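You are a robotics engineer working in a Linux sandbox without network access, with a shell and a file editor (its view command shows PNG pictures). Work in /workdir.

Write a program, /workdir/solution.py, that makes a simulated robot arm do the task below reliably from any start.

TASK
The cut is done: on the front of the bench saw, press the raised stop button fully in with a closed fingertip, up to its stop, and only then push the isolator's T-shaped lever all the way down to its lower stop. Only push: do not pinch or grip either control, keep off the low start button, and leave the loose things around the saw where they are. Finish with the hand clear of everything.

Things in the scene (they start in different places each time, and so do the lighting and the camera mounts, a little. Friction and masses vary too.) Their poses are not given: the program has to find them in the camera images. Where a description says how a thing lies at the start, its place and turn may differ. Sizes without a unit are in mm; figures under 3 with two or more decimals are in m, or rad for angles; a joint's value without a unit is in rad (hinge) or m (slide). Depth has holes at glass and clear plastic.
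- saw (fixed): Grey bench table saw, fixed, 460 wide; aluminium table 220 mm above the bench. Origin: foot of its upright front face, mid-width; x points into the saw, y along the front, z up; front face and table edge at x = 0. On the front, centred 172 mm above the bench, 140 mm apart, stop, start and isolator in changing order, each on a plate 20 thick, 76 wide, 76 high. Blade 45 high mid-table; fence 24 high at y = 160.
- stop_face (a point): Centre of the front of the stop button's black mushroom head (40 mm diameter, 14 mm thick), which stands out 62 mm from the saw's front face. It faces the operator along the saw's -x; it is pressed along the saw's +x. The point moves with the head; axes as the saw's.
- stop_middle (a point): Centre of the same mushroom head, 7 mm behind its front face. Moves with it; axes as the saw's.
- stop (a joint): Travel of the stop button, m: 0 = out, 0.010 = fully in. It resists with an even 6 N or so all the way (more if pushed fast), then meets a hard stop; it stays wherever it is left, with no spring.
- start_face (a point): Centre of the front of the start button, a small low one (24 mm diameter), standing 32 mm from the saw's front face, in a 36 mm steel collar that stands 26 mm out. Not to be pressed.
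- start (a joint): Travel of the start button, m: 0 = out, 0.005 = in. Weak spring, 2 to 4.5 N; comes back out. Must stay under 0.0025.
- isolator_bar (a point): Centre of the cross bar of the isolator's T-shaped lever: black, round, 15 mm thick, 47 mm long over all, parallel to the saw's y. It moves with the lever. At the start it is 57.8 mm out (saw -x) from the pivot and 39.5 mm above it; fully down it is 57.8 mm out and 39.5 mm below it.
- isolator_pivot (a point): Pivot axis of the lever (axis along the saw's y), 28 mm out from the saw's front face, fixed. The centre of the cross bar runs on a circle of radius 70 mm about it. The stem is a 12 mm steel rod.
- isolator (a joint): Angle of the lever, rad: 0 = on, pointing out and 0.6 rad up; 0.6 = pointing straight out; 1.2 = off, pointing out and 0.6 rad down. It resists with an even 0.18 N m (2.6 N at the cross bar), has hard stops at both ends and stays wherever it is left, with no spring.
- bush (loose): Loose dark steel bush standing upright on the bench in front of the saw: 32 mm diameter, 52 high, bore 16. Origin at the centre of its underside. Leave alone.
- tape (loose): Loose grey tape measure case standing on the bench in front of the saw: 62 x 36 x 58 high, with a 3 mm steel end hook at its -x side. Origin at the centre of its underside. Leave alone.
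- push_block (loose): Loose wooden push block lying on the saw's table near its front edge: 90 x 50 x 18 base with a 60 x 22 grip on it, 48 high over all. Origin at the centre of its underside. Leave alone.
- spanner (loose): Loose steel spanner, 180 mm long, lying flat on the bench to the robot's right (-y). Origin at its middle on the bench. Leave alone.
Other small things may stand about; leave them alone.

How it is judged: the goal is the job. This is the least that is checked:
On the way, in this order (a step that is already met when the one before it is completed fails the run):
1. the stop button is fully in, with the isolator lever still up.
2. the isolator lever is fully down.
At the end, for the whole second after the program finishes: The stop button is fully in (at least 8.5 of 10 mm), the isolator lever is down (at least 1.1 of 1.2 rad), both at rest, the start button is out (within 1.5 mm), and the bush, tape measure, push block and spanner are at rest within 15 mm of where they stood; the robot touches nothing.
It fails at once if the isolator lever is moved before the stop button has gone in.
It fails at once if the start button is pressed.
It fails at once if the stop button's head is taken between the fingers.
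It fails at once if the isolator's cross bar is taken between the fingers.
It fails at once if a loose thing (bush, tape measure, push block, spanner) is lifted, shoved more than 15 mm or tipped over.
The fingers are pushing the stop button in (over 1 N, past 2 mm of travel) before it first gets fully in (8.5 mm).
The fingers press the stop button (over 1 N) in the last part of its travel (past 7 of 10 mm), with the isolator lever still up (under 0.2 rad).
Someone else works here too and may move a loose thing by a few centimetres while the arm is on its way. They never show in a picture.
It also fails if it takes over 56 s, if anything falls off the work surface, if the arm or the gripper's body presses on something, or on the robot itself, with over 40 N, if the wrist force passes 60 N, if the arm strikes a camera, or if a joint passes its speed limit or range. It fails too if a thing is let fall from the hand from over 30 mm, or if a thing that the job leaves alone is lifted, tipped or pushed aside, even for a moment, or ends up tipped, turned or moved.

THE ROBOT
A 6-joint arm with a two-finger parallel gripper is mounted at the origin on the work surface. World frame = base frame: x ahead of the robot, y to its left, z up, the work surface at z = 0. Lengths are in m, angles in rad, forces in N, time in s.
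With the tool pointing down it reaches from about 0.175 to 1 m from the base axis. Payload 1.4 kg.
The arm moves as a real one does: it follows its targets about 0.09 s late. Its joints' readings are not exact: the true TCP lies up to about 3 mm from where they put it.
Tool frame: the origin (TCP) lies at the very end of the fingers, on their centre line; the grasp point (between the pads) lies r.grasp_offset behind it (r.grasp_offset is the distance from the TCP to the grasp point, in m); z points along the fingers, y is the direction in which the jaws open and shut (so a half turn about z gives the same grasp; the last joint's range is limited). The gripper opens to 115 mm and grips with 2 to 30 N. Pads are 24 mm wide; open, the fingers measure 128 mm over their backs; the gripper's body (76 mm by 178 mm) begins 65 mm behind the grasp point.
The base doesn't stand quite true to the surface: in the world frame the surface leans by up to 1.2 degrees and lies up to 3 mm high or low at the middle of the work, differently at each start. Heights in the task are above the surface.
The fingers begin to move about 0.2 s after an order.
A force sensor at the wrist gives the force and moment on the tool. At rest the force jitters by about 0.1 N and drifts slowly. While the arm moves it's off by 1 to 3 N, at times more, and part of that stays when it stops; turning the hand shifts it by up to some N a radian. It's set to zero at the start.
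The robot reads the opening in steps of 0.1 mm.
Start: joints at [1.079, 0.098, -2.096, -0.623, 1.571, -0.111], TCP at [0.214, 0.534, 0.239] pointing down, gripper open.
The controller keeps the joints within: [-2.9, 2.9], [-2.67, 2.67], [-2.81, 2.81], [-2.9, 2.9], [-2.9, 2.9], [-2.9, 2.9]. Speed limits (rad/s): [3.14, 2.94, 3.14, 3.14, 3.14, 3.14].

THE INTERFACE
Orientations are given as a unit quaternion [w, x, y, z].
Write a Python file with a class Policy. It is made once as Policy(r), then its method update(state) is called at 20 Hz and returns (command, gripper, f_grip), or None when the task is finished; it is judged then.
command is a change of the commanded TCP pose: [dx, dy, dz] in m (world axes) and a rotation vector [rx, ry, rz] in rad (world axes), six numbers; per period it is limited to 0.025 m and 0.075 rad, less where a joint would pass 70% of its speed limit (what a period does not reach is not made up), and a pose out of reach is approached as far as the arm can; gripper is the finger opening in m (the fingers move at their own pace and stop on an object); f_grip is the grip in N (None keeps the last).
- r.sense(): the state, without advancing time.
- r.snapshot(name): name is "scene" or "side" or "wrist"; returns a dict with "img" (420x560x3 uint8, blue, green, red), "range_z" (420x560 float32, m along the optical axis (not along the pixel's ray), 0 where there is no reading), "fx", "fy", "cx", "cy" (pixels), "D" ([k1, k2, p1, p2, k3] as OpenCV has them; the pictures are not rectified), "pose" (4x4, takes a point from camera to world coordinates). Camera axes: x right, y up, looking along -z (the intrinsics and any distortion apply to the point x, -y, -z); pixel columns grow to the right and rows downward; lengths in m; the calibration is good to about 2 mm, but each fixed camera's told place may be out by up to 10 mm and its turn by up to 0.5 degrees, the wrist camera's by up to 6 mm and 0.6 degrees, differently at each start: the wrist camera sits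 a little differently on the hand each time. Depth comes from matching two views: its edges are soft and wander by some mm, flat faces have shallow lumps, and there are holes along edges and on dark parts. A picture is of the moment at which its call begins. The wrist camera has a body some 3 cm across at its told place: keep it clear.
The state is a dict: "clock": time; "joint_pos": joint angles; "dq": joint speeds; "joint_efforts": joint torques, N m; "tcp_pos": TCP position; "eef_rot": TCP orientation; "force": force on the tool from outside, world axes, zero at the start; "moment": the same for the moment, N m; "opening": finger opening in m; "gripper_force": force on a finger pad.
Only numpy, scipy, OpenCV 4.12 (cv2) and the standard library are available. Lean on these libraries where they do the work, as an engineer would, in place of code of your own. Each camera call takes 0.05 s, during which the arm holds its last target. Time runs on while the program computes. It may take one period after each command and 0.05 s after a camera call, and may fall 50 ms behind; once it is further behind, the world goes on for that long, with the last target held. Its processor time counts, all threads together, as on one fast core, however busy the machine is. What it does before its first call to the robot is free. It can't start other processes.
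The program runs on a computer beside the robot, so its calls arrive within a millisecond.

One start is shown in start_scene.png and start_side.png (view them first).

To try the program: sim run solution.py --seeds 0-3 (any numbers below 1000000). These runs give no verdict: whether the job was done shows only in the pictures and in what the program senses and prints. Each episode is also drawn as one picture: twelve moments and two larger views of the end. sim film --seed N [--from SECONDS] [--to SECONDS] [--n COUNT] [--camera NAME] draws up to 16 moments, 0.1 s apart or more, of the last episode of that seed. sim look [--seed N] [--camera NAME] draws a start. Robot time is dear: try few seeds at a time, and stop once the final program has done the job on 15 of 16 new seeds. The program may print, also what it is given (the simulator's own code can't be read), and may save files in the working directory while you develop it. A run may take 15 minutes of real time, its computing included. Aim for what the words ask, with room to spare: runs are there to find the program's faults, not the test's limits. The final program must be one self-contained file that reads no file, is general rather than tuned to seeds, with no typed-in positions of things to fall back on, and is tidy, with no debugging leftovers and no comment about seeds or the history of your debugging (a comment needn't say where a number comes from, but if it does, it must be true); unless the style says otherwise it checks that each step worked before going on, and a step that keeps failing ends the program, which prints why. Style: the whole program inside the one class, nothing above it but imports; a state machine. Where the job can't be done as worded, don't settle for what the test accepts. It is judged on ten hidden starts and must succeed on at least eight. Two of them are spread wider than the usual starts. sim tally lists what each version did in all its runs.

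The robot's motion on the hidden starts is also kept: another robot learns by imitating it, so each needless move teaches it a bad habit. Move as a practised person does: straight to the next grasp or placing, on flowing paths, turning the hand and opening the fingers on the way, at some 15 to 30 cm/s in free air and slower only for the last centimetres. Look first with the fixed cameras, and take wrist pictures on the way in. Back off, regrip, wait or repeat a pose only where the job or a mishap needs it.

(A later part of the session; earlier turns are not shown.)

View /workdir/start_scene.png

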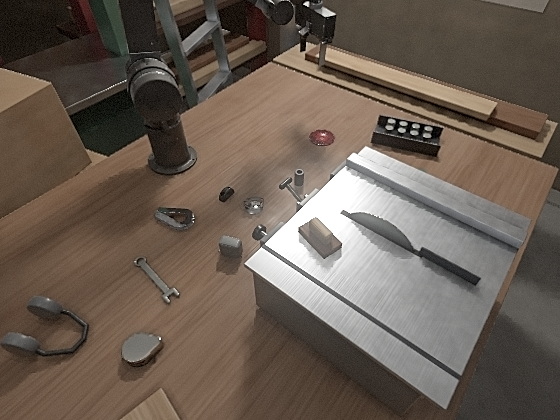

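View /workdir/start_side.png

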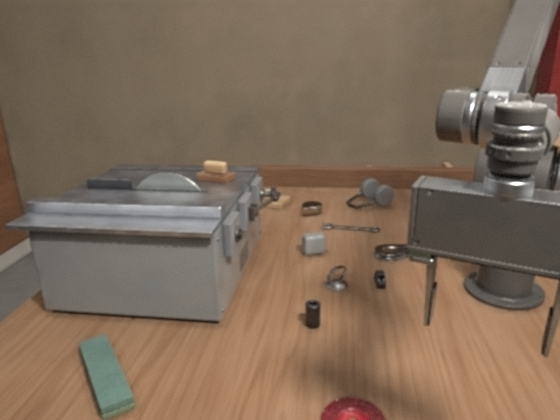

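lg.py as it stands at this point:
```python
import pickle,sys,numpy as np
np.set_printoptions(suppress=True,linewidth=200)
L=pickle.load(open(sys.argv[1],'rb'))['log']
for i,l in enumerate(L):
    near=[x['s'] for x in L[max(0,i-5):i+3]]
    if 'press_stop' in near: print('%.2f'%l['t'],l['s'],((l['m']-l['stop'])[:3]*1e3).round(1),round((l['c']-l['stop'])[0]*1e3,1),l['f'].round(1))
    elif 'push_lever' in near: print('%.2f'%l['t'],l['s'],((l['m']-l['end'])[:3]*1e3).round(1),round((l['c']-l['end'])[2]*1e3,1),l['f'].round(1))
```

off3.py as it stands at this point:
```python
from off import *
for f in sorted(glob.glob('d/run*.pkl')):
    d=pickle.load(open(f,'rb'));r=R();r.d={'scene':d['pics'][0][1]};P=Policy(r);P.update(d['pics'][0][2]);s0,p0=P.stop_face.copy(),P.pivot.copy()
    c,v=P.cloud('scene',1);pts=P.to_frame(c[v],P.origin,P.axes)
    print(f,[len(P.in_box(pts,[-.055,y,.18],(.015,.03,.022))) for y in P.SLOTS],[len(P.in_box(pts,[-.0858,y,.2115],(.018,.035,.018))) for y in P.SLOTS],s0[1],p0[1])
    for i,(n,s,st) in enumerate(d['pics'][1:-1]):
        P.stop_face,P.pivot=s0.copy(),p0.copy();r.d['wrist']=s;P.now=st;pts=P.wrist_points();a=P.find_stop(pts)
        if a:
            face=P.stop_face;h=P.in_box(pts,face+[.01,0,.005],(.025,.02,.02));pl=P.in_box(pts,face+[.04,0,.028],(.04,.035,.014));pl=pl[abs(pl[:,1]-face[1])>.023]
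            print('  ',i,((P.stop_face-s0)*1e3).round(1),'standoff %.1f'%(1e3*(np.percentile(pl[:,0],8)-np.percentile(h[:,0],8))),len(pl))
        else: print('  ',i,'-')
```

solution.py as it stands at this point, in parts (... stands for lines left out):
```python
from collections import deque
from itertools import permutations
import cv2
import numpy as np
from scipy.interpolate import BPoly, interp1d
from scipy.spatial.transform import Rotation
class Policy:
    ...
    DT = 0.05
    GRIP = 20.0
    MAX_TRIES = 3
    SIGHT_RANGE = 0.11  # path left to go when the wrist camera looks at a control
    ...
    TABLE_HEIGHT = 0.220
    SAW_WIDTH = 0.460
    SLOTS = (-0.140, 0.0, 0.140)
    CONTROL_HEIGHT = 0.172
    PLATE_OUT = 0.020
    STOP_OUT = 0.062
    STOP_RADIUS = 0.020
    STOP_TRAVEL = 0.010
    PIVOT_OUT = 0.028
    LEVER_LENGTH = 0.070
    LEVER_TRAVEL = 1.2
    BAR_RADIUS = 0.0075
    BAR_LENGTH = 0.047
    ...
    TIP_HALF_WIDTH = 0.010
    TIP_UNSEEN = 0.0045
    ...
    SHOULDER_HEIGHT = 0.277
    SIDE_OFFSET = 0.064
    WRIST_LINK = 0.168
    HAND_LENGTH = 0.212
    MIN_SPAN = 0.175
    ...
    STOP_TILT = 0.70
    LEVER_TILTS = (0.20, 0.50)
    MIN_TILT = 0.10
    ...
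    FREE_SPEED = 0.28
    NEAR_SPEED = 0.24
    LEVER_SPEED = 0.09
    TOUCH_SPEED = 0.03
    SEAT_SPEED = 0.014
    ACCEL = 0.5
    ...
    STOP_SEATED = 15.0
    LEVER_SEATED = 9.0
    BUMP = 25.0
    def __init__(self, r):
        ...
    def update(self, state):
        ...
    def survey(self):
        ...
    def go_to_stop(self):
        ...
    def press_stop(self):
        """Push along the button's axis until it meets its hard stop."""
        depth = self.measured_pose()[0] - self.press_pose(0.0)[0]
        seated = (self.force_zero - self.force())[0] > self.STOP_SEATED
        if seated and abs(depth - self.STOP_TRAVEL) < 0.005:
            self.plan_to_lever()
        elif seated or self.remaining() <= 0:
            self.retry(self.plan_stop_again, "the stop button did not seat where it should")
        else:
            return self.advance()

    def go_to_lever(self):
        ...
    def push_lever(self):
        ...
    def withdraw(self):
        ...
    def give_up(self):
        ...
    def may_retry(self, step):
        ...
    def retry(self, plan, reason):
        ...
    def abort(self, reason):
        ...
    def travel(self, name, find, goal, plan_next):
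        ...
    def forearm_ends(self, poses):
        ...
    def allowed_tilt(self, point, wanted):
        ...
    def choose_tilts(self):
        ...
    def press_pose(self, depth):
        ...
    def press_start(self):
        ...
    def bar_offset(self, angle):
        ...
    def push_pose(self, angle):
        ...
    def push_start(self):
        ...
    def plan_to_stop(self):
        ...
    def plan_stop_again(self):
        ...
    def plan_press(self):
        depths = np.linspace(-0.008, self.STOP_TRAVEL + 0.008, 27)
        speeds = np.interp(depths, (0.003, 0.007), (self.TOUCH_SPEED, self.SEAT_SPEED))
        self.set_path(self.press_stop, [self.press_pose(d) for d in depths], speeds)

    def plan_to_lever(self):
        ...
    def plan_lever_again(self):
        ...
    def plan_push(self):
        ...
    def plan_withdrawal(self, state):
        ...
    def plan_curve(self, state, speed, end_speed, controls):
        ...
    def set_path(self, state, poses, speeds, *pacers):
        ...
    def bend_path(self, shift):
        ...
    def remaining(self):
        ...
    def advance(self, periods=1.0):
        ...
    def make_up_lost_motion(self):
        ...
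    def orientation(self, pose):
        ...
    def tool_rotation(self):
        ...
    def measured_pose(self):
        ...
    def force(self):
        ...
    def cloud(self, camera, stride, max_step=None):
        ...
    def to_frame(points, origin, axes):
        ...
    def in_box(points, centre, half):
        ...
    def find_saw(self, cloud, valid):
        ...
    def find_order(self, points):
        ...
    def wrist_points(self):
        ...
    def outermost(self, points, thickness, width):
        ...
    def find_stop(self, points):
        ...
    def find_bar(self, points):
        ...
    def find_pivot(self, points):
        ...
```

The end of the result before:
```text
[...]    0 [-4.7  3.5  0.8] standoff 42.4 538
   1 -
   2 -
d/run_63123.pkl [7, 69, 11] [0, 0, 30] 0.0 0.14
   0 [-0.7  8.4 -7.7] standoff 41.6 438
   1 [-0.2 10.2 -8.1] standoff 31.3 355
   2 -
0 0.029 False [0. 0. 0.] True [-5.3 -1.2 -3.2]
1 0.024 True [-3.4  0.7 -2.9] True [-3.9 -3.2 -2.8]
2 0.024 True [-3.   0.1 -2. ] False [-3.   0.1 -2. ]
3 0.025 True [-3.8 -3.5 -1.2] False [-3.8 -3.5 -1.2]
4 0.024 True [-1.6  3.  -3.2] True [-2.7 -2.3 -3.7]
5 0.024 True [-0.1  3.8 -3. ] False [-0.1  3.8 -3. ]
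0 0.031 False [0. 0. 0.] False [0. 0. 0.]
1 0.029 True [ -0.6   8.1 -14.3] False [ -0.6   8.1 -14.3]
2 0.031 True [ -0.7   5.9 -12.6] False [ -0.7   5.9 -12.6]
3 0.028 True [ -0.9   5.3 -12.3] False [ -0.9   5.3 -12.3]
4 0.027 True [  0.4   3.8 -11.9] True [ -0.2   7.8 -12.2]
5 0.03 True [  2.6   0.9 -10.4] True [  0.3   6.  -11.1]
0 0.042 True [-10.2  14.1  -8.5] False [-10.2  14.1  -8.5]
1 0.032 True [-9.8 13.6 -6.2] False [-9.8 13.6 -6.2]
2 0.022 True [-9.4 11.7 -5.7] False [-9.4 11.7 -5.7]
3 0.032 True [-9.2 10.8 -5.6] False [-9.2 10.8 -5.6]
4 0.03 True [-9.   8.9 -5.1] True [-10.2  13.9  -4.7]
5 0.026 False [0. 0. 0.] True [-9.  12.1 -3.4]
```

```bash
cd /workdir; rm d/run*; cat solution.py wrap.txt > dbg.py; sim run dbg.py --seeds 103; sim run dbg.py --seeds 107; python lg.py d/run_47427.pkl; sim film --seed 103 --from 1.5 --to 8 --n 12 --camera side
```

```text
seed 103: ran (8.7 s)
  peaks (forces smoothed over 0.04 s; joint_speed as a share of its limit): {'wrist_N': 30.22, 'joint_speed': 0.41}
  printed:
    Done: the stop button is in and the isolator is down.
    origin [ 0.474 -0.012 -0.01 ] yaw 0.12 stop [-0.057  0.158  0.176] piv [-0.026 -0.121  0.175] 
     seat depth 7.0 lever end [ 0.  -0.2  1.8] angle 1.201 elbow 2.73 {}
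seed 103 drawn, picture: /workdir/pics/film_27_103.png
1 run
seed 107: ran (8.9 s)
  peaks (forces smoothed over 0.04 s; joint_speed as a share of its limit): {'wrist_N': 29.33, 'joint_speed': 0.57}
  printed:
    Done: the stop button is in and the isolator is down.
    origin [ 0.515  0.032 -0.007] yaw 0.04 stop [-0.074  0.153  0.175] piv [-0.039 -0.125  0.173] 
     seat depth 9.2 lever end [-0.3  0.2  3.5] angle 1.166 elbow 2.75 {}
seed 107 drawn, picture: /workdir/pics/film_28_107.png
1 run
2.30 go_to_stop [-17.2  -0.3  -0.5] -8.0 [-1.7 -1.2 -0.6]
2.35 go_to_stop [-13.5  -0.6  -1.9] -6.5 [-1.3 -1.4 -0.5]
2.40 press_stop [-10.5  -0.6  -1.8] -5.0 [-1.4 -1.3 -0.5]
2.45 press_stop [-8.1 -0.4 -0.8] -3.5 [-1.5 -1.1 -0.3]
2.50 press_stop [-6.2 -0.3  0.6] -2.0 [-1.7 -1.  -0.5]
2.55 press_stop [-4.4 -0.1  1.7] -0.5 [-1.3 -1.3 -0.4]
2.60 press_stop [-3.1 -0.   1.9] 1.0 [-7.9 -1.6  1. ]
2.65 press_stop [-1.9  0.   1.6] 2.5 [-8.3 -2.6  5.2]
2.70 press_stop [-0.3  0.   1.6] 3.9 [-8.5 -3.4  6. ]
2.75 press_stop [1.4 0.  1.6] 5.1 [-8.1 -3.1  6.5]
2.80 press_stop [3.  0.  1.6] 6.1 [-7.9 -3.6  6.6]
2.85 press_stop [4.4 0.  1.6] 6.9 [-7.9 -3.3  6.3]
2.90 press_stop [ 5.6 -0.   1.6] 7.6 [-7.8 -3.6  6.3]
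2.95 press_stop [ 6.5 -0.   1.5] 8.3 [-7.6 -2.9  5.9]
3.00 press_stop [7.  0.  1.3] 7.1 [-17.9  -3.1  12.5]
3.05 go_to_lever [7.1 0.  1. ] 4.9 [-25.6  -3.5  20.8]
3.10 go_to_lever [7.1 0.  1. ] 1.6 [-24.   -3.4  19.1]
3.15 go_to_lever [ 6.6 -0.   1.6] -2.4 [-2.5 -1.9  1.6]
3.20 go_to_lever [4.7 0.  2.5] -6.9 [-0.6 -1.4 -0.1]
3.25 go_to_lever [ 1.3 -0.3  4.1] -11.4 [-0.5 -1.1 -0.1]
4.75 go_to_lever [ 16.    0.5 102.2] 88.4 [-1.1 -2.1  0.2]
4.80 go_to_lever [15.8 -0.8 96.2] 85.2 [-1.3 -1.9  0.1]
4.85 push_lever [14.9 -0.7 91. ] 81.7 [-1.  -1.1 -0.3]
4.90 push_lever [13.5 -0.3 87.2] 78.1 [-0.9 -1.6 -0.8]
4.95 push_lever [11.2 -0.  84.5] 74.4 [-1.7 -1.2 -0.7]
5.00 push_lever [ 9.3 -0.  82.7] 70.5 [ 0.  -0.8  1.9]
5.05 push_lever [ 7.1 -0.3 80.6] 66.5 [ 0.  -0.9  2.7]
5.10 push_lever [ 4.6 -0.3 77.5] 62.4 [-0.5 -1.5  2.6]
5.15 push_lever [ 2.1 -0.3 73.6] 58.2 [-0.1 -1.3  2.3]
5.20 push_lever [-0.1 -0.2 69.4] 53.9 [-0.5 -1.   2.6]
5.25 push_lever [-2.  -0.2 65. ] 49.5 [-1.8 -0.4  3. ]
5.30 push_lever [-3.7 -0.2 60.5] 45.1 [-3.   0.   3.8]
5.35 push_lever [-5.1 -0.2 56. ] 40.6 [-4.3  0.5  3.7]
5.40 push_lever [-6.3 -0.1 51.4] 36.1 [-4.3  0.7  3.2]
5.45 push_lever [-7.1 -0.1 46.8] 31.6 [-4.3  0.2  3. ]
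5.50 push_lever [-7.6 -0.  42.3] 27.1 [-4.2  0.1  2.6]
5.55 push_lever [-7.9 -0.  37.7] 22.7 [-4.   0.4  2.7]
5.60 push_lever [-7.9  0.  33.1] 18.3 [-4.8 -0.1  2.3]
5.65 push_lever [-7.6  0.  28.5] 14.8 [-4.9  0.3  2.2]
5.70 push_lever [-7.   0.1 23.9] 12.1 [-4.3  0.8  2.6]
5.75 push_lever [-6.1  0.1 19.5] 10.0 [-2.2 -0.   2.6]
5.80 push_lever [-5.2  0.2 15.7] 8.3 [-0.7 -1.   2.7]
5.85 push_lever [-4.3  0.2 12.7] 7.1 [-0.5 -0.1  3. ]
5.90 push_lever [-3.4  0.1 10.5] 6.1 [-0.7  0.3  2.8]
5.95 push_lever [-2.8  0.1  9. ] 5.2 [-0.8  0.7  3.1]
6.00 push_lever [-2.4  0.1  7.9] 4.6 [-0.8  0.6  2.5]
6.05 push_lever [-2.   0.1  7.1] 3.9 [-1.3  0.6  2.8]
6.10 push_lever [-1.8  0.1  6.5] 3.3 [-1.2  0.7  2.6]
6.15 push_lever [-1.5  0.1  5.9] 2.7 [-1.4  1.   2.9]
6.20 push_lever [-1.2  0.1  5.3] 2.0 [-1.3  1.2  3. ]
6.25 push_lever [-0.9  0.1  4.6] 1.4 [-0.8  0.9  3.2]
6.30 push_lever [-0.7  0.   3.9] 0.8 [-0.4  0.5  3.3]
6.35 push_lever [-0.5 -0.   3.1] 0.2 [ 0.1 -0.3  3.5]
6.40 push_lever [-0.3 -0.1  2.2] -0.5 [-0.6 -0.7  5.7]
6.45 push_lever [ 0.  -0.2  1.8] 0.5 [-10.1   3.6  15.7]
6.50 withdraw [ 0.3 -0.3  1.5] 2.5 [-18.1   6.8  24.5]
6.55 withdraw [ 0.3 -0.3  1.4] 5.4 [-17.1   6.6  25.8]
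6.60 withdraw [-0.1 -0.2  1.8] 9.2 [-3.2  1.9 14.3]
6.65 withdraw [-2.4 -0.2  1.8] 13.9 [-1.7 -1.3 -1. ]
6.70 withdraw [-5.4  0.4  2.9] 19.4 [-1.5 -1.6 -1.1]
picture: /workdir/pics/part_0_103.png
```

View /workdir/pics/part_0_103.png

```bash
cd /workdir; python lg.py d/run_51544.pkl | tail -22
```

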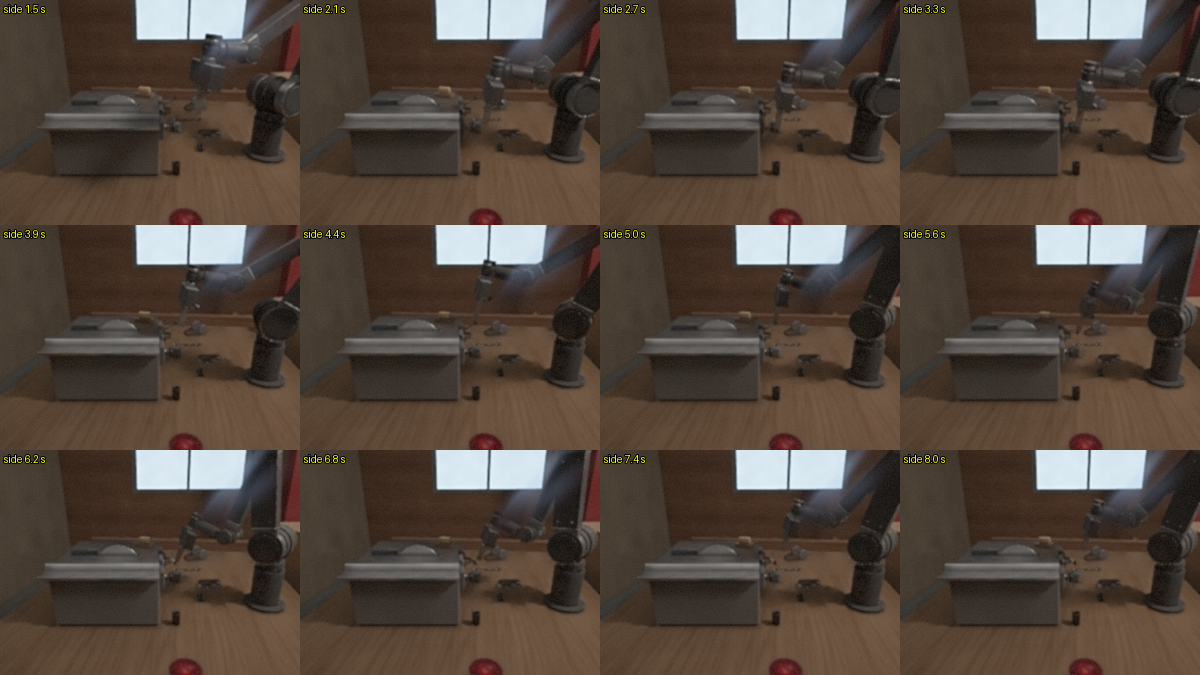

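```text
5.85 push_lever [-7.6  0.2 34.5] 18.7 [-3.1  1.2  1.9]
5.90 push_lever [-7.3  0.3 29.9] 15.1 [-2.9  1.1  1.8]
5.95 push_lever [-6.6  0.3 25.4] 12.4 [-1.5  1.3  2.2]
6.00 push_lever [-5.9  0.3 20.9] 10.2 [-0.4  0.6  2.9]
6.05 push_lever [-5.2  0.3 16.5] 8.6 [-1.   0.4  2.3]
6.10 push_lever [-4.6  0.3 12.9] 7.2 [-0.8  0.   2.3]
6.15 push_lever [-3.9  0.3 10.5] 6.2 [-0.4  0.4  2. ]
6.20 push_lever [-3.2  0.3  9. ] 5.4 [-1.4  0.3  1.8]
6.25 push_lever [-2.7  0.3  8. ] 4.7 [-2.   0.4  2.1]
6.30 push_lever [-2.3  0.3  7.3] 4.0 [-3.1  0.5  1.9]
6.35 push_lever [-2.1  0.3  6.7] 3.4 [-3.1  0.8  2. ]
6.40 push_lever [-1.8  0.3  6.2] 2.8 [-3.4  0.8  1.8]
6.45 push_lever [-1.5  0.3  5.7] 2.1 [-3.   0.8  1.7]
6.50 push_lever [-1.3  0.3  5.1] 1.5 [-2.5  1.   1.6]
6.55 push_lever [-1.   0.3  4.4] 0.9 [-1.4  0.5  2.2]
6.60 push_lever [-0.6  0.3  3.8] 0.3 [-2.7  1.3  6.4]
6.65 push_lever [-0.3  0.2  3.5] 1.3 [-12.4   3.9  14.7]
6.70 withdraw [-0.1  0.1  3.1] 3.2 [-20.6   5.5  22.2]
6.75 withdraw [-0.1  0.2  3.1] 6.0 [-18.3   4.8  24.6]
6.80 withdraw [-0.5  0.2  3.4] 9.7 [-4.5  2.8 14.6]
6.85 withdraw [-2.3  0.   3.4] 14.2 [-2.1  0.2 -0.8]
6.90 withdraw [-5.2  0.4  4.2] 19.4 [-1.  -0.2 -1.3]
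```

```bash
cd /workdir; sed -i 's/abs(depth - self.STOP_TRAVEL) < 0.005/abs(depth - self.STOP_TRAVEL) < 0.007/; s/np.interp(depths, (0.003, 0.007)/np.interp(depths, (0.002, 0.006)/' solution.py
sed -i "s/s.r.pics.append(('side',s.r.r.snapshot('side'),st))/s.r.pics.append(('scene',s.r.r.snapshot('scene'),st))/" wrap.txt
rm d/run*; cat solution.py wrap.txt > dbg.py; for r in 2000-2007 2008-2015; do sim run dbg.py --seeds $r | grep -v -e drawn -e printed; done; python off3.py | grep -e run -e standoff
```

```text
seed 2000: ran (9.61 s, 0.21 s of it while the program computed)
  peaks (forces smoothed over 0.04 s; joint_speed as a share of its limit): {'wrist_N': 26.47, 'joint_speed': 0.46}
    Done: the stop button is in and the isolator is down.
    origin [ 0.674  0.057 -0.002] yaw 0.24 stop [-0.076  0.014  0.17 ] piv [-0.042 -0.126  0.17 ] 
     seat depth 9.6 lever end [0.2 0.8 1.3] angle 1.187 elbow 2.49 {}
seed 2001: ran (10.08 s, 0.08 s of it while the program computed)
  peaks (forces smoothed over 0.04 s; joint_speed as a share of its limit): {'wrist_N': 25.71, 'joint_speed': 0.44}
    Done: the stop button is in and the isolator is down.
    origin [ 0.574 -0.048 -0.001] yaw 0.16 stop [-0.069 -0.134  0.167] piv [-0.035  0.002  0.168] 
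     seat depth 10.3 lever end [-0.3  0.2  0.6] angle 1.188 elbow 2.71 {}
seed 2002: ran (9.02 s, 0.12 s of it while the program computed)
  peaks (forces smoothed over 0.04 s; joint_speed as a share of its limit): {'wrist_N': 24.89, 'joint_speed': 0.5}
    Done: the stop button is in and the isolator is down.
    origin [0.531 0.028 0.009] yaw -0.25 stop [-0.062  0.147  0.159] piv [-0.03   0.008  0.16 ] 
     seat depth 10.7 lever end [-0.6  0.4  0.5] angle 1.195 elbow 2.70 {}
seed 2003: ran (9.95 s, 0.15 s of it while the program computed)
  peaks (forces smoothed over 0.04 s; joint_speed as a share of its limit): {'wrist_N': 19.73, 'joint_speed': 0.63}
    Done: the stop button is in and the isolator is down.
    origin [ 0.539  0.07  -0.001] yaw 0.03 stop [-0.064 -0.13   0.165] piv [-0.03   0.007  0.166] 
     seat depth 9.2 lever end [-0.3  4.   1.5] angle 1.191 elbow 2.73 {}
seed 2004: ran (10.51 s, 0.06 s of it while the program computed)
  peaks (forces smoothed over 0.04 s; joint_speed as a share of its limit): {'wrist_N': 24.1, 'joint_speed': 0.33}
    Done: the stop button is in and the isolator is down.
    origin [ 0.648 -0.104 -0.007] yaw -0.13 stop [-0.072 -0.127  0.176] piv [-0.039  0.146  0.177] 
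     seat depth 9.5 lever end [-0.5 -0.1  1.5] angle 1.193 elbow 2.60 {}
seed 2005: ran (10.35 s)
  peaks (forces smoothed over 0.04 s; joint_speed as a share of its limit): {'wrist_N': 25.49, 'joint_speed': 0.3}
    Done: the stop button is in and the isolator is down.
    origin [ 0.687 -0.029 -0.002] yaw -0.04 stop [-0.064 -0.14   0.173] piv [-0.031  0.136  0.17 ] 
     seat depth 9.5 lever end [-0.6 -0.1  1.4] angle 1.191 elbow 2.53 {}
seed 2006: ran (9.5 s)
  peaks (forces smoothed over 0.04 s; joint_speed as a share of its limit): {'wrist_N': 22.98, 'joint_speed': 0.31}
    Done: the stop button is in and the isolator is down.
    origin [ 0.69  -0.033 -0.005] yaw -0.06 stop [-0.072  0.154  0.171] piv [-0.038 -0.124  0.169] 
     seat depth 10.2 lever end [-1.4  0.6  2.4] angle 1.166 elbow 2.37 {}
seed 2007: ran (9.57 s, 0.07 s of it while the program computed)
  peaks (forces smoothed over 0.04 s; joint_speed as a share of its limit): {'wrist_N': 22.61, 'joint_speed': 0.32}
    Done: the stop button is in and the isolator is down.
    origin [0.685 0.008 0.004] yaw 0.00 stop [-0.057  0.151  0.165] piv [-0.025 -0.129  0.166] 
     seat depth 10.0 lever end [0.1 1.  1. ] angle 1.195 elbow 2.37 {}
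8 run
seed 2008: ran (9.74 s, 0.09 s of it while the program computed)
  peaks (forces smoothed over 0.04 s; joint_speed as a share of its limit): {'wrist_N': 25.03, 'joint_speed': 0.44}
    Done: the stop button is in and the isolator is down.
    origin [ 0.683  0.007 -0.007] yaw -0.08 stop [-0.074  0.005  0.171] piv [-0.04   0.142  0.171] 
     seat depth 10.1 lever end [-0.2 -0.2  0.6] angle 1.198 elbow 2.42 {}
seed 2009: ran (10.1 s)
  peaks (forces smoothed over 0.04 s; joint_speed as a share of its limit): {'wrist_N': 24.42, 'joint_speed': 0.57}
    Done: the stop button is in and the isolator is down.
    origin [ 0.544  0.013 -0.001] yaw -0.07 stop [-0.06  -0.127  0.168] piv [-0.028  0.009  0.171] 
     seat depth 10.9 lever end [0.5 1.3 0.5] angle 1.201 elbow 2.72 {}
seed 2010: ran (9.95 s)
  peaks (forces smoothed over 0.04 s; joint_speed as a share of its limit): {'wrist_N': 19.68, 'joint_speed': 0.49}
    Done: the stop button is in and the isolator is down.
    origin [ 0.614 -0.062 -0.004] yaw -0.36 stop [-0.069 -0.133  0.171] piv [-0.035  0.003  0.171] 
     seat depth 9.5 lever end [0.4 0.7 0.9] angle 1.199 elbow 2.66 {}
seed 2011: ran (10.09 s, 0.14 s of it while the program computed)
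  peaks (forces smoothed over 0.04 s; joint_speed as a share of its limit): {'wrist_N': 23.93, 'joint_speed': 0.5}
    Done: the stop button is in and the isolator is down.
    origin [ 0.571 -0.045  0.007] yaw -0.26 stop [-0.077 -0.141  0.161] piv [-0.044 -0.006  0.162] 
     seat depth 10.1 lever end [ 0.2 -0.   0.6] angle 1.191 elbow 2.74 {}
seed 2012: ran (10.11 s, 0.11 s of it while the program computed)
  peaks (forces smoothed over 0.04 s; joint_speed as a share of its limit): {'wrist_N': 23.98, 'joint_speed': 0.55}
    Done: the stop button is in and the isolator is down.
    origin [ 0.511 -0.129 -0.   ] yaw -0.28 stop [-0.069 -0.144  0.17 ] piv [-0.036 -0.008  0.172] 
     seat depth 9.9 lever end [0.9 0.8 0.2] angle 1.214 elbow 2.74 {}
seed 2013: ran (10.05 s)
  peaks (forces smoothed over 0.04 s; joint_speed as a share of its limit): {'wrist_N': 27.41, 'joint_speed': 0.4}
    Done: the stop button is in and the isolator is down.
    origin [ 0.669 -0.066  0.001] yaw 0.13 stop [-0.072 -0.129  0.166] piv [-0.038  0.007  0.165] 
     seat depth 9.6 lever end [-1.4 -0.2  1.9] angle 1.190 elbow 2.55 {}
seed 2014: ran (9.95 s)
  peaks (forces smoothed over 0.04 s; joint_speed as a share of its limit): {'wrist_N': 22.87, 'joint_speed': 0.35}
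    Done: the stop button is in and the isolator is down.
    origin [0.601 0.054 0.003] yaw 0.05 stop [-0.067 -0.122  0.167] piv [-0.035  0.154  0.168] 
     seat depth 9.5 lever end [-0.6 -0.1  1.7] angle 1.202 elbow 2.66 {}
seed 2015: ran (9.45 s, 0.05 s of it while the program computed)
  peaks (forces smoothed over 0.04 s; joint_speed as a share of its limit): {'wrist_N': 24.5, 'joint_speed': 0.51}
    Done: the stop button is in and the isolator is down.
    origin [ 0.577  0.018 -0.012] yaw 0.23 stop [-0.061  0.014  0.176] piv [-0.027  0.149  0.178] 
     seat depth 10.2 lever end [0.7 0.6 0.6] angle 1.206 elbow 2.72 {}
8 run
d/run_51102.pkl [75, 15, 2] [0, 36, 0] -0.14 0.0
   0 [-6.8 -3.5 -2.4] standoff 40.8 577
   1 [-6.9 -4.5 -2.8] standoff 30.3 452
d/run_53071.pkl [10, 21, 44] [0, 28, 0] 0.14 0.0
   0 [ -0.3   7.1 -12.8] standoff 41.0 411
   1 [ -0.2   2.2 -10.6] standoff 30.4 384
d/run_53933.pkl [71, 20, 0] [0, 15, 0] -0.14 0.0
   0 [-1.7 10.3 -6.7] standoff 40.9 518
   1 [-1.2 11.2 -7. ] standoff 31.6 305
   2 [-3.2 13.5 -7.8] standoff 31.6 605
d/run_54352.pkl [77, 11, 1] [0, 31, 0] -0.14 0.0
   0 [ 1.6 13.2 -3.6] standoff 41.7 498
   1 [ 1.6 14.2 -2.7] standoff 30.6 346
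d/run_57122.pkl [56, 22, 4] [0, 39, 0] -0.14 0.0
   0 [-15.4  -0.7 -10.8] standoff 41.7 507
   1 [-16.   -0.9  -9.9] standoff 30.7 404
d/run_57432.pkl [96, 28, 0] [0, 33, 0] -0.14 0.0
   0 [-7.4  6.1 -5.4] standoff 41.5 349
   1 [-7.6  6.2 -5.5] standoff 30.8 350
   2 [-8.8  7.6 -5.1] standoff 31.4 651
d/run_57694.pkl [0, 57, 10] [0, 0, 20] 0.0 0.14
   0 [ 0.9 13.9  4.1] standoff 41.1 526
   1 [ 1.  14.1  3.8] standoff 30.7 399
   2 [ 0.  15.6  2.8] standoff 31.6 637
d/run_60117.pkl [73, 0, 4] [0, 0, 19] -0.14 0.14
   0 [-4.7 17.6 -5.1] standoff 42.0 469
d/run_61427.pkl [77, 23, 4] [0, 57, 0] -0.14 0.0
   0 [-6.6  7.1 -0.7] standoff 41.8 497
   1 [-5.8  8.3 -1.3] standoff 31.0 356
d/run_64822.pkl [125, 0, 27] [0, 0, 26] -0.14 0.14
   0 [-9.7 12.8  4. ] standoff 42.0 512
d/run_66885.pkl [110, 35, 1] [0, 60, 0] -0.14 0.0
   0 [-10.4  10.7  -5.8] standoff 41.9 532
   1 [-10.5  10.6  -6.7] standoff 30.7 451
d/run_67365.pkl [31, 56, 0] [65, 0, 0] 0.0 -0.14
   0 [-14.1  14.1  -2.4] standoff 41.7 487
   1 [-13.3  10.4  -1.9] standoff 30.9 419
d/run_68344.pkl [1, 60, 8] [0, 0, 33] 0.0 0.14
   0 [-11.6   5.   -0.7] standoff 41.2 513
   1 [-11.4   7.   -0.7] standoff 30.9 395
d/run_68499.pkl [42, 0, 60] [52, 0, 0] 0.14 -0.14
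   0 [ 4.9 10.8 -7.4] standoff 41.9 411
d/run_68650.pkl [108, 1, 19] [0, 0, 41] -0.14 0.14
   0 [-2.3  0.   0.9] standoff 41.8 564
d/run_68976.pkl [36, 1, 77] [65, 0, 0] 0.14 -0.14
   0 [-10.   14.   -1.2] standoff 41.5 464
```

```bash
cd /workdir; cat > chk.py <<'E'
import pickle,glob,cv2,numpy as np
T=[]
for f in sorted(glob.glob('d/run*.pkl')):
    p=pickle.load(open(f,'rb'))['pics'];c=lambda i:cv2.convertScaleAbs(p[i][1]['img'][140:340,110:390],alpha=1.3)
    T.append(np.hstack([c(0),c(-1),cv2.resize(p[-2][1]['img'],(267,200))]))
for k,n in enumerate('ab'): cv2.imwrite(n+'.png',np.hstack([np.vstack(T[8*k:8*k+4]),np.vstack(T[8*k+4:8*k+8])]))
E
python chk.py; sim run solution.py --seeds 3000-3001; awk 'length>105' solution.py; sim tally | tail -8
```

View /workdir/a.png

View /workdir/b.png

```text
seed 3000: ran (9.0 s)
  peaks (forces smoothed over 0.04 s; joint_speed as a share of its limit): {'wrist_N': 19.42, 'joint_speed': 0.59}
  printed:
    Done: the stop button is in and the isolator is down.
seed 3001: ran (8.75 s)
  peaks (forces smoothed over 0.04 s; joint_speed as a share of its limit): {'wrist_N': 21.02, 'joint_speed': 0.56}
  printed:
    Done: the stop button is in and the isolator is down.
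seed 3000 drawn, picture: /workdir/pics/film_46_3000.png
seed 3001 drawn, picture: /workdir/pics/film_46_3001.png
2 run
        bars = [len(self.in_box(points, p + self.bar_offset(0.0), (0.018, 0.035, 0.018))) for p in pivots]
        return self.to_frame(points[~hand], (self.origin - self.now["tcp_pos"]) @ tool, tool.T @ self.axes)
version 2, ex.py: 3 runs, on seeds 0-2; peak wrist force 4 N, highest fall 0 mm, largest shift of a thing to be left alone 0 mm
version 3, dbg.py: 3 runs, on seeds 0-2; peak wrist force 25 N, highest fall 0 mm, largest shift of a thing to be left alone 0 mm
version 4, dbg.py: 4 runs, on seeds 1-4; peak wrist force 26 N, highest fall 0 mm, largest shift of a thing to be left alone 0 mm
version 5, fault.py: 2 runs, on seeds 5-6; peak wrist force 25 N, highest fall 0 mm, largest shift of a thing to be left alone 0 mm
version 6, dbg.py: 8 runs, on seeds 100-107; peak wrist force 31 N, highest fall 0 mm, largest shift of a thing to be left alone 0 mm
version 7, dbg.py: 2 runs, on seeds 103,107; peak wrist force 30 N, highest fall 0 mm, largest shift of a thing to be left alone 0 mm
version 8, dbg.py: 16 runs, on seeds 2000-2015; peak wrist force 27 N, highest fall 0 mm, largest shift of a thing to be left alone 0 mm
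version 9, solution.py as it stands: 2 runs, on seeds 3000-3001; peak wrist force 21 N, highest fall 0 mm, largest shift of a thing to be left alone 0 mm
```

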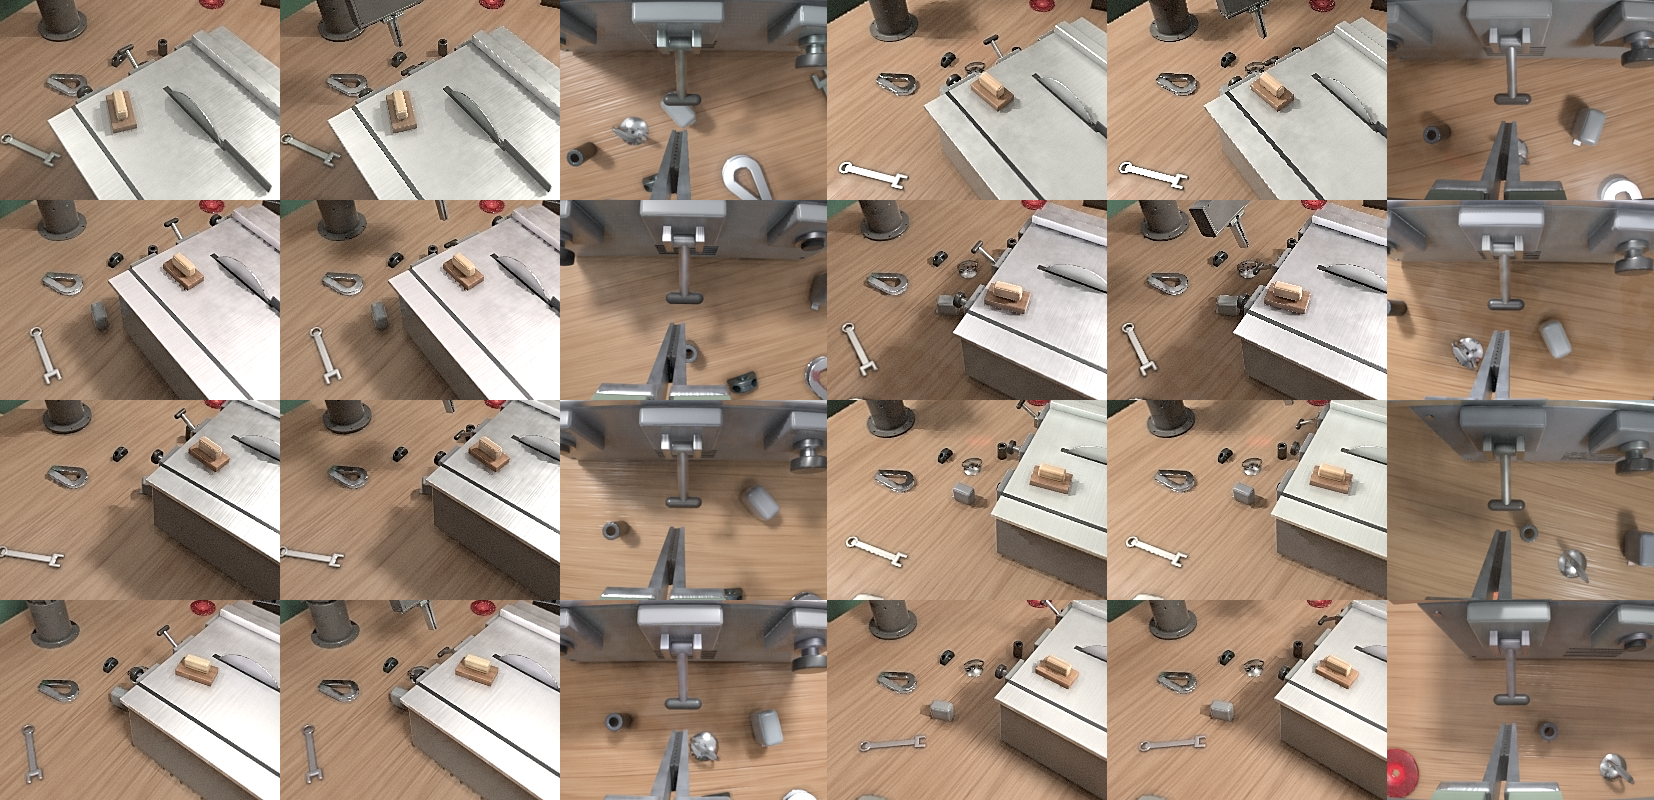

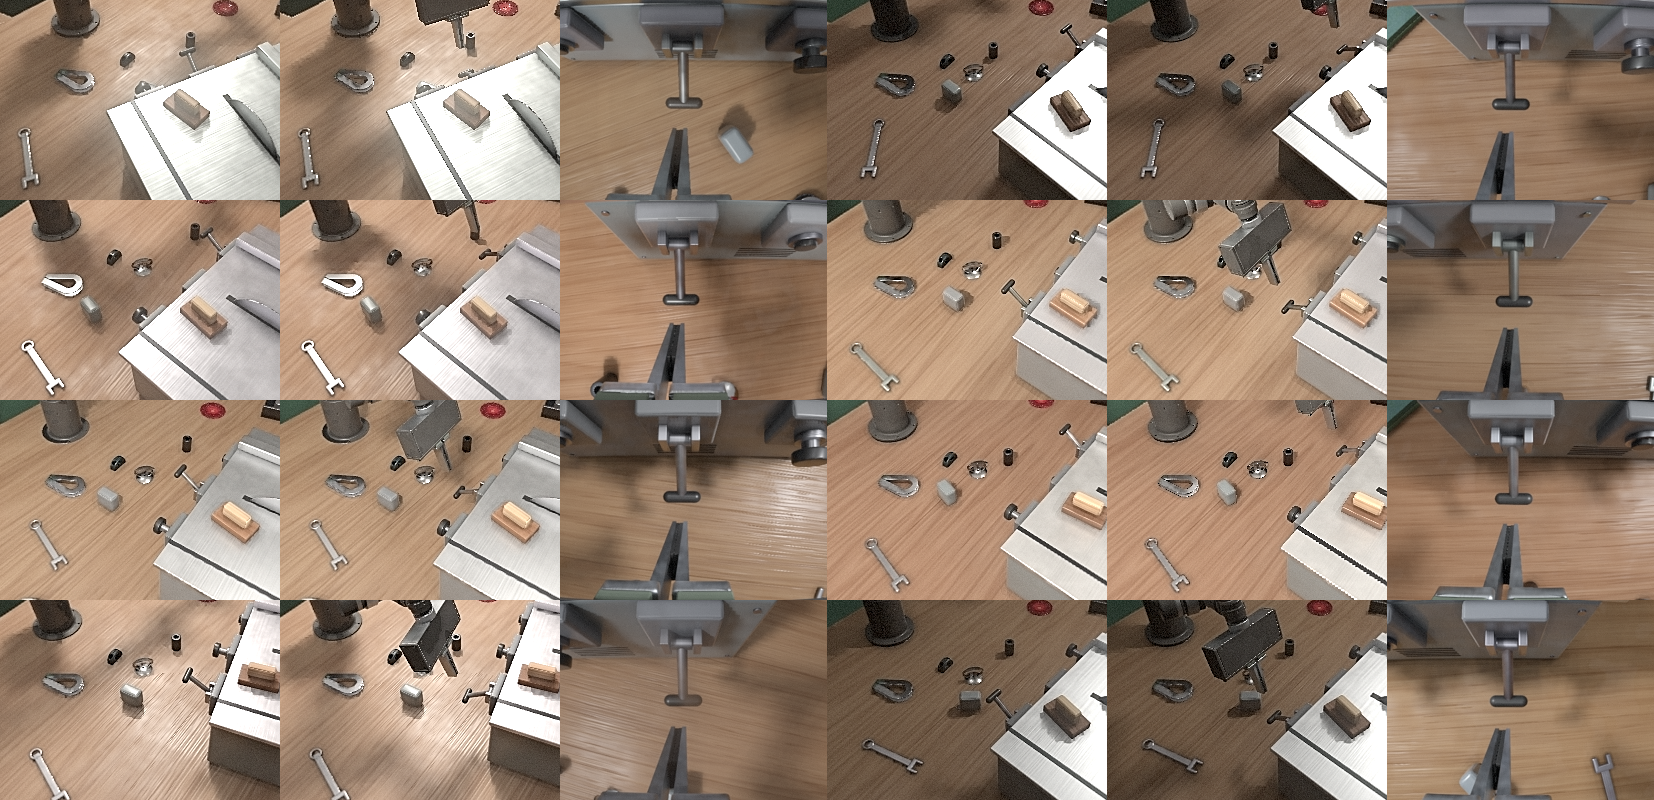

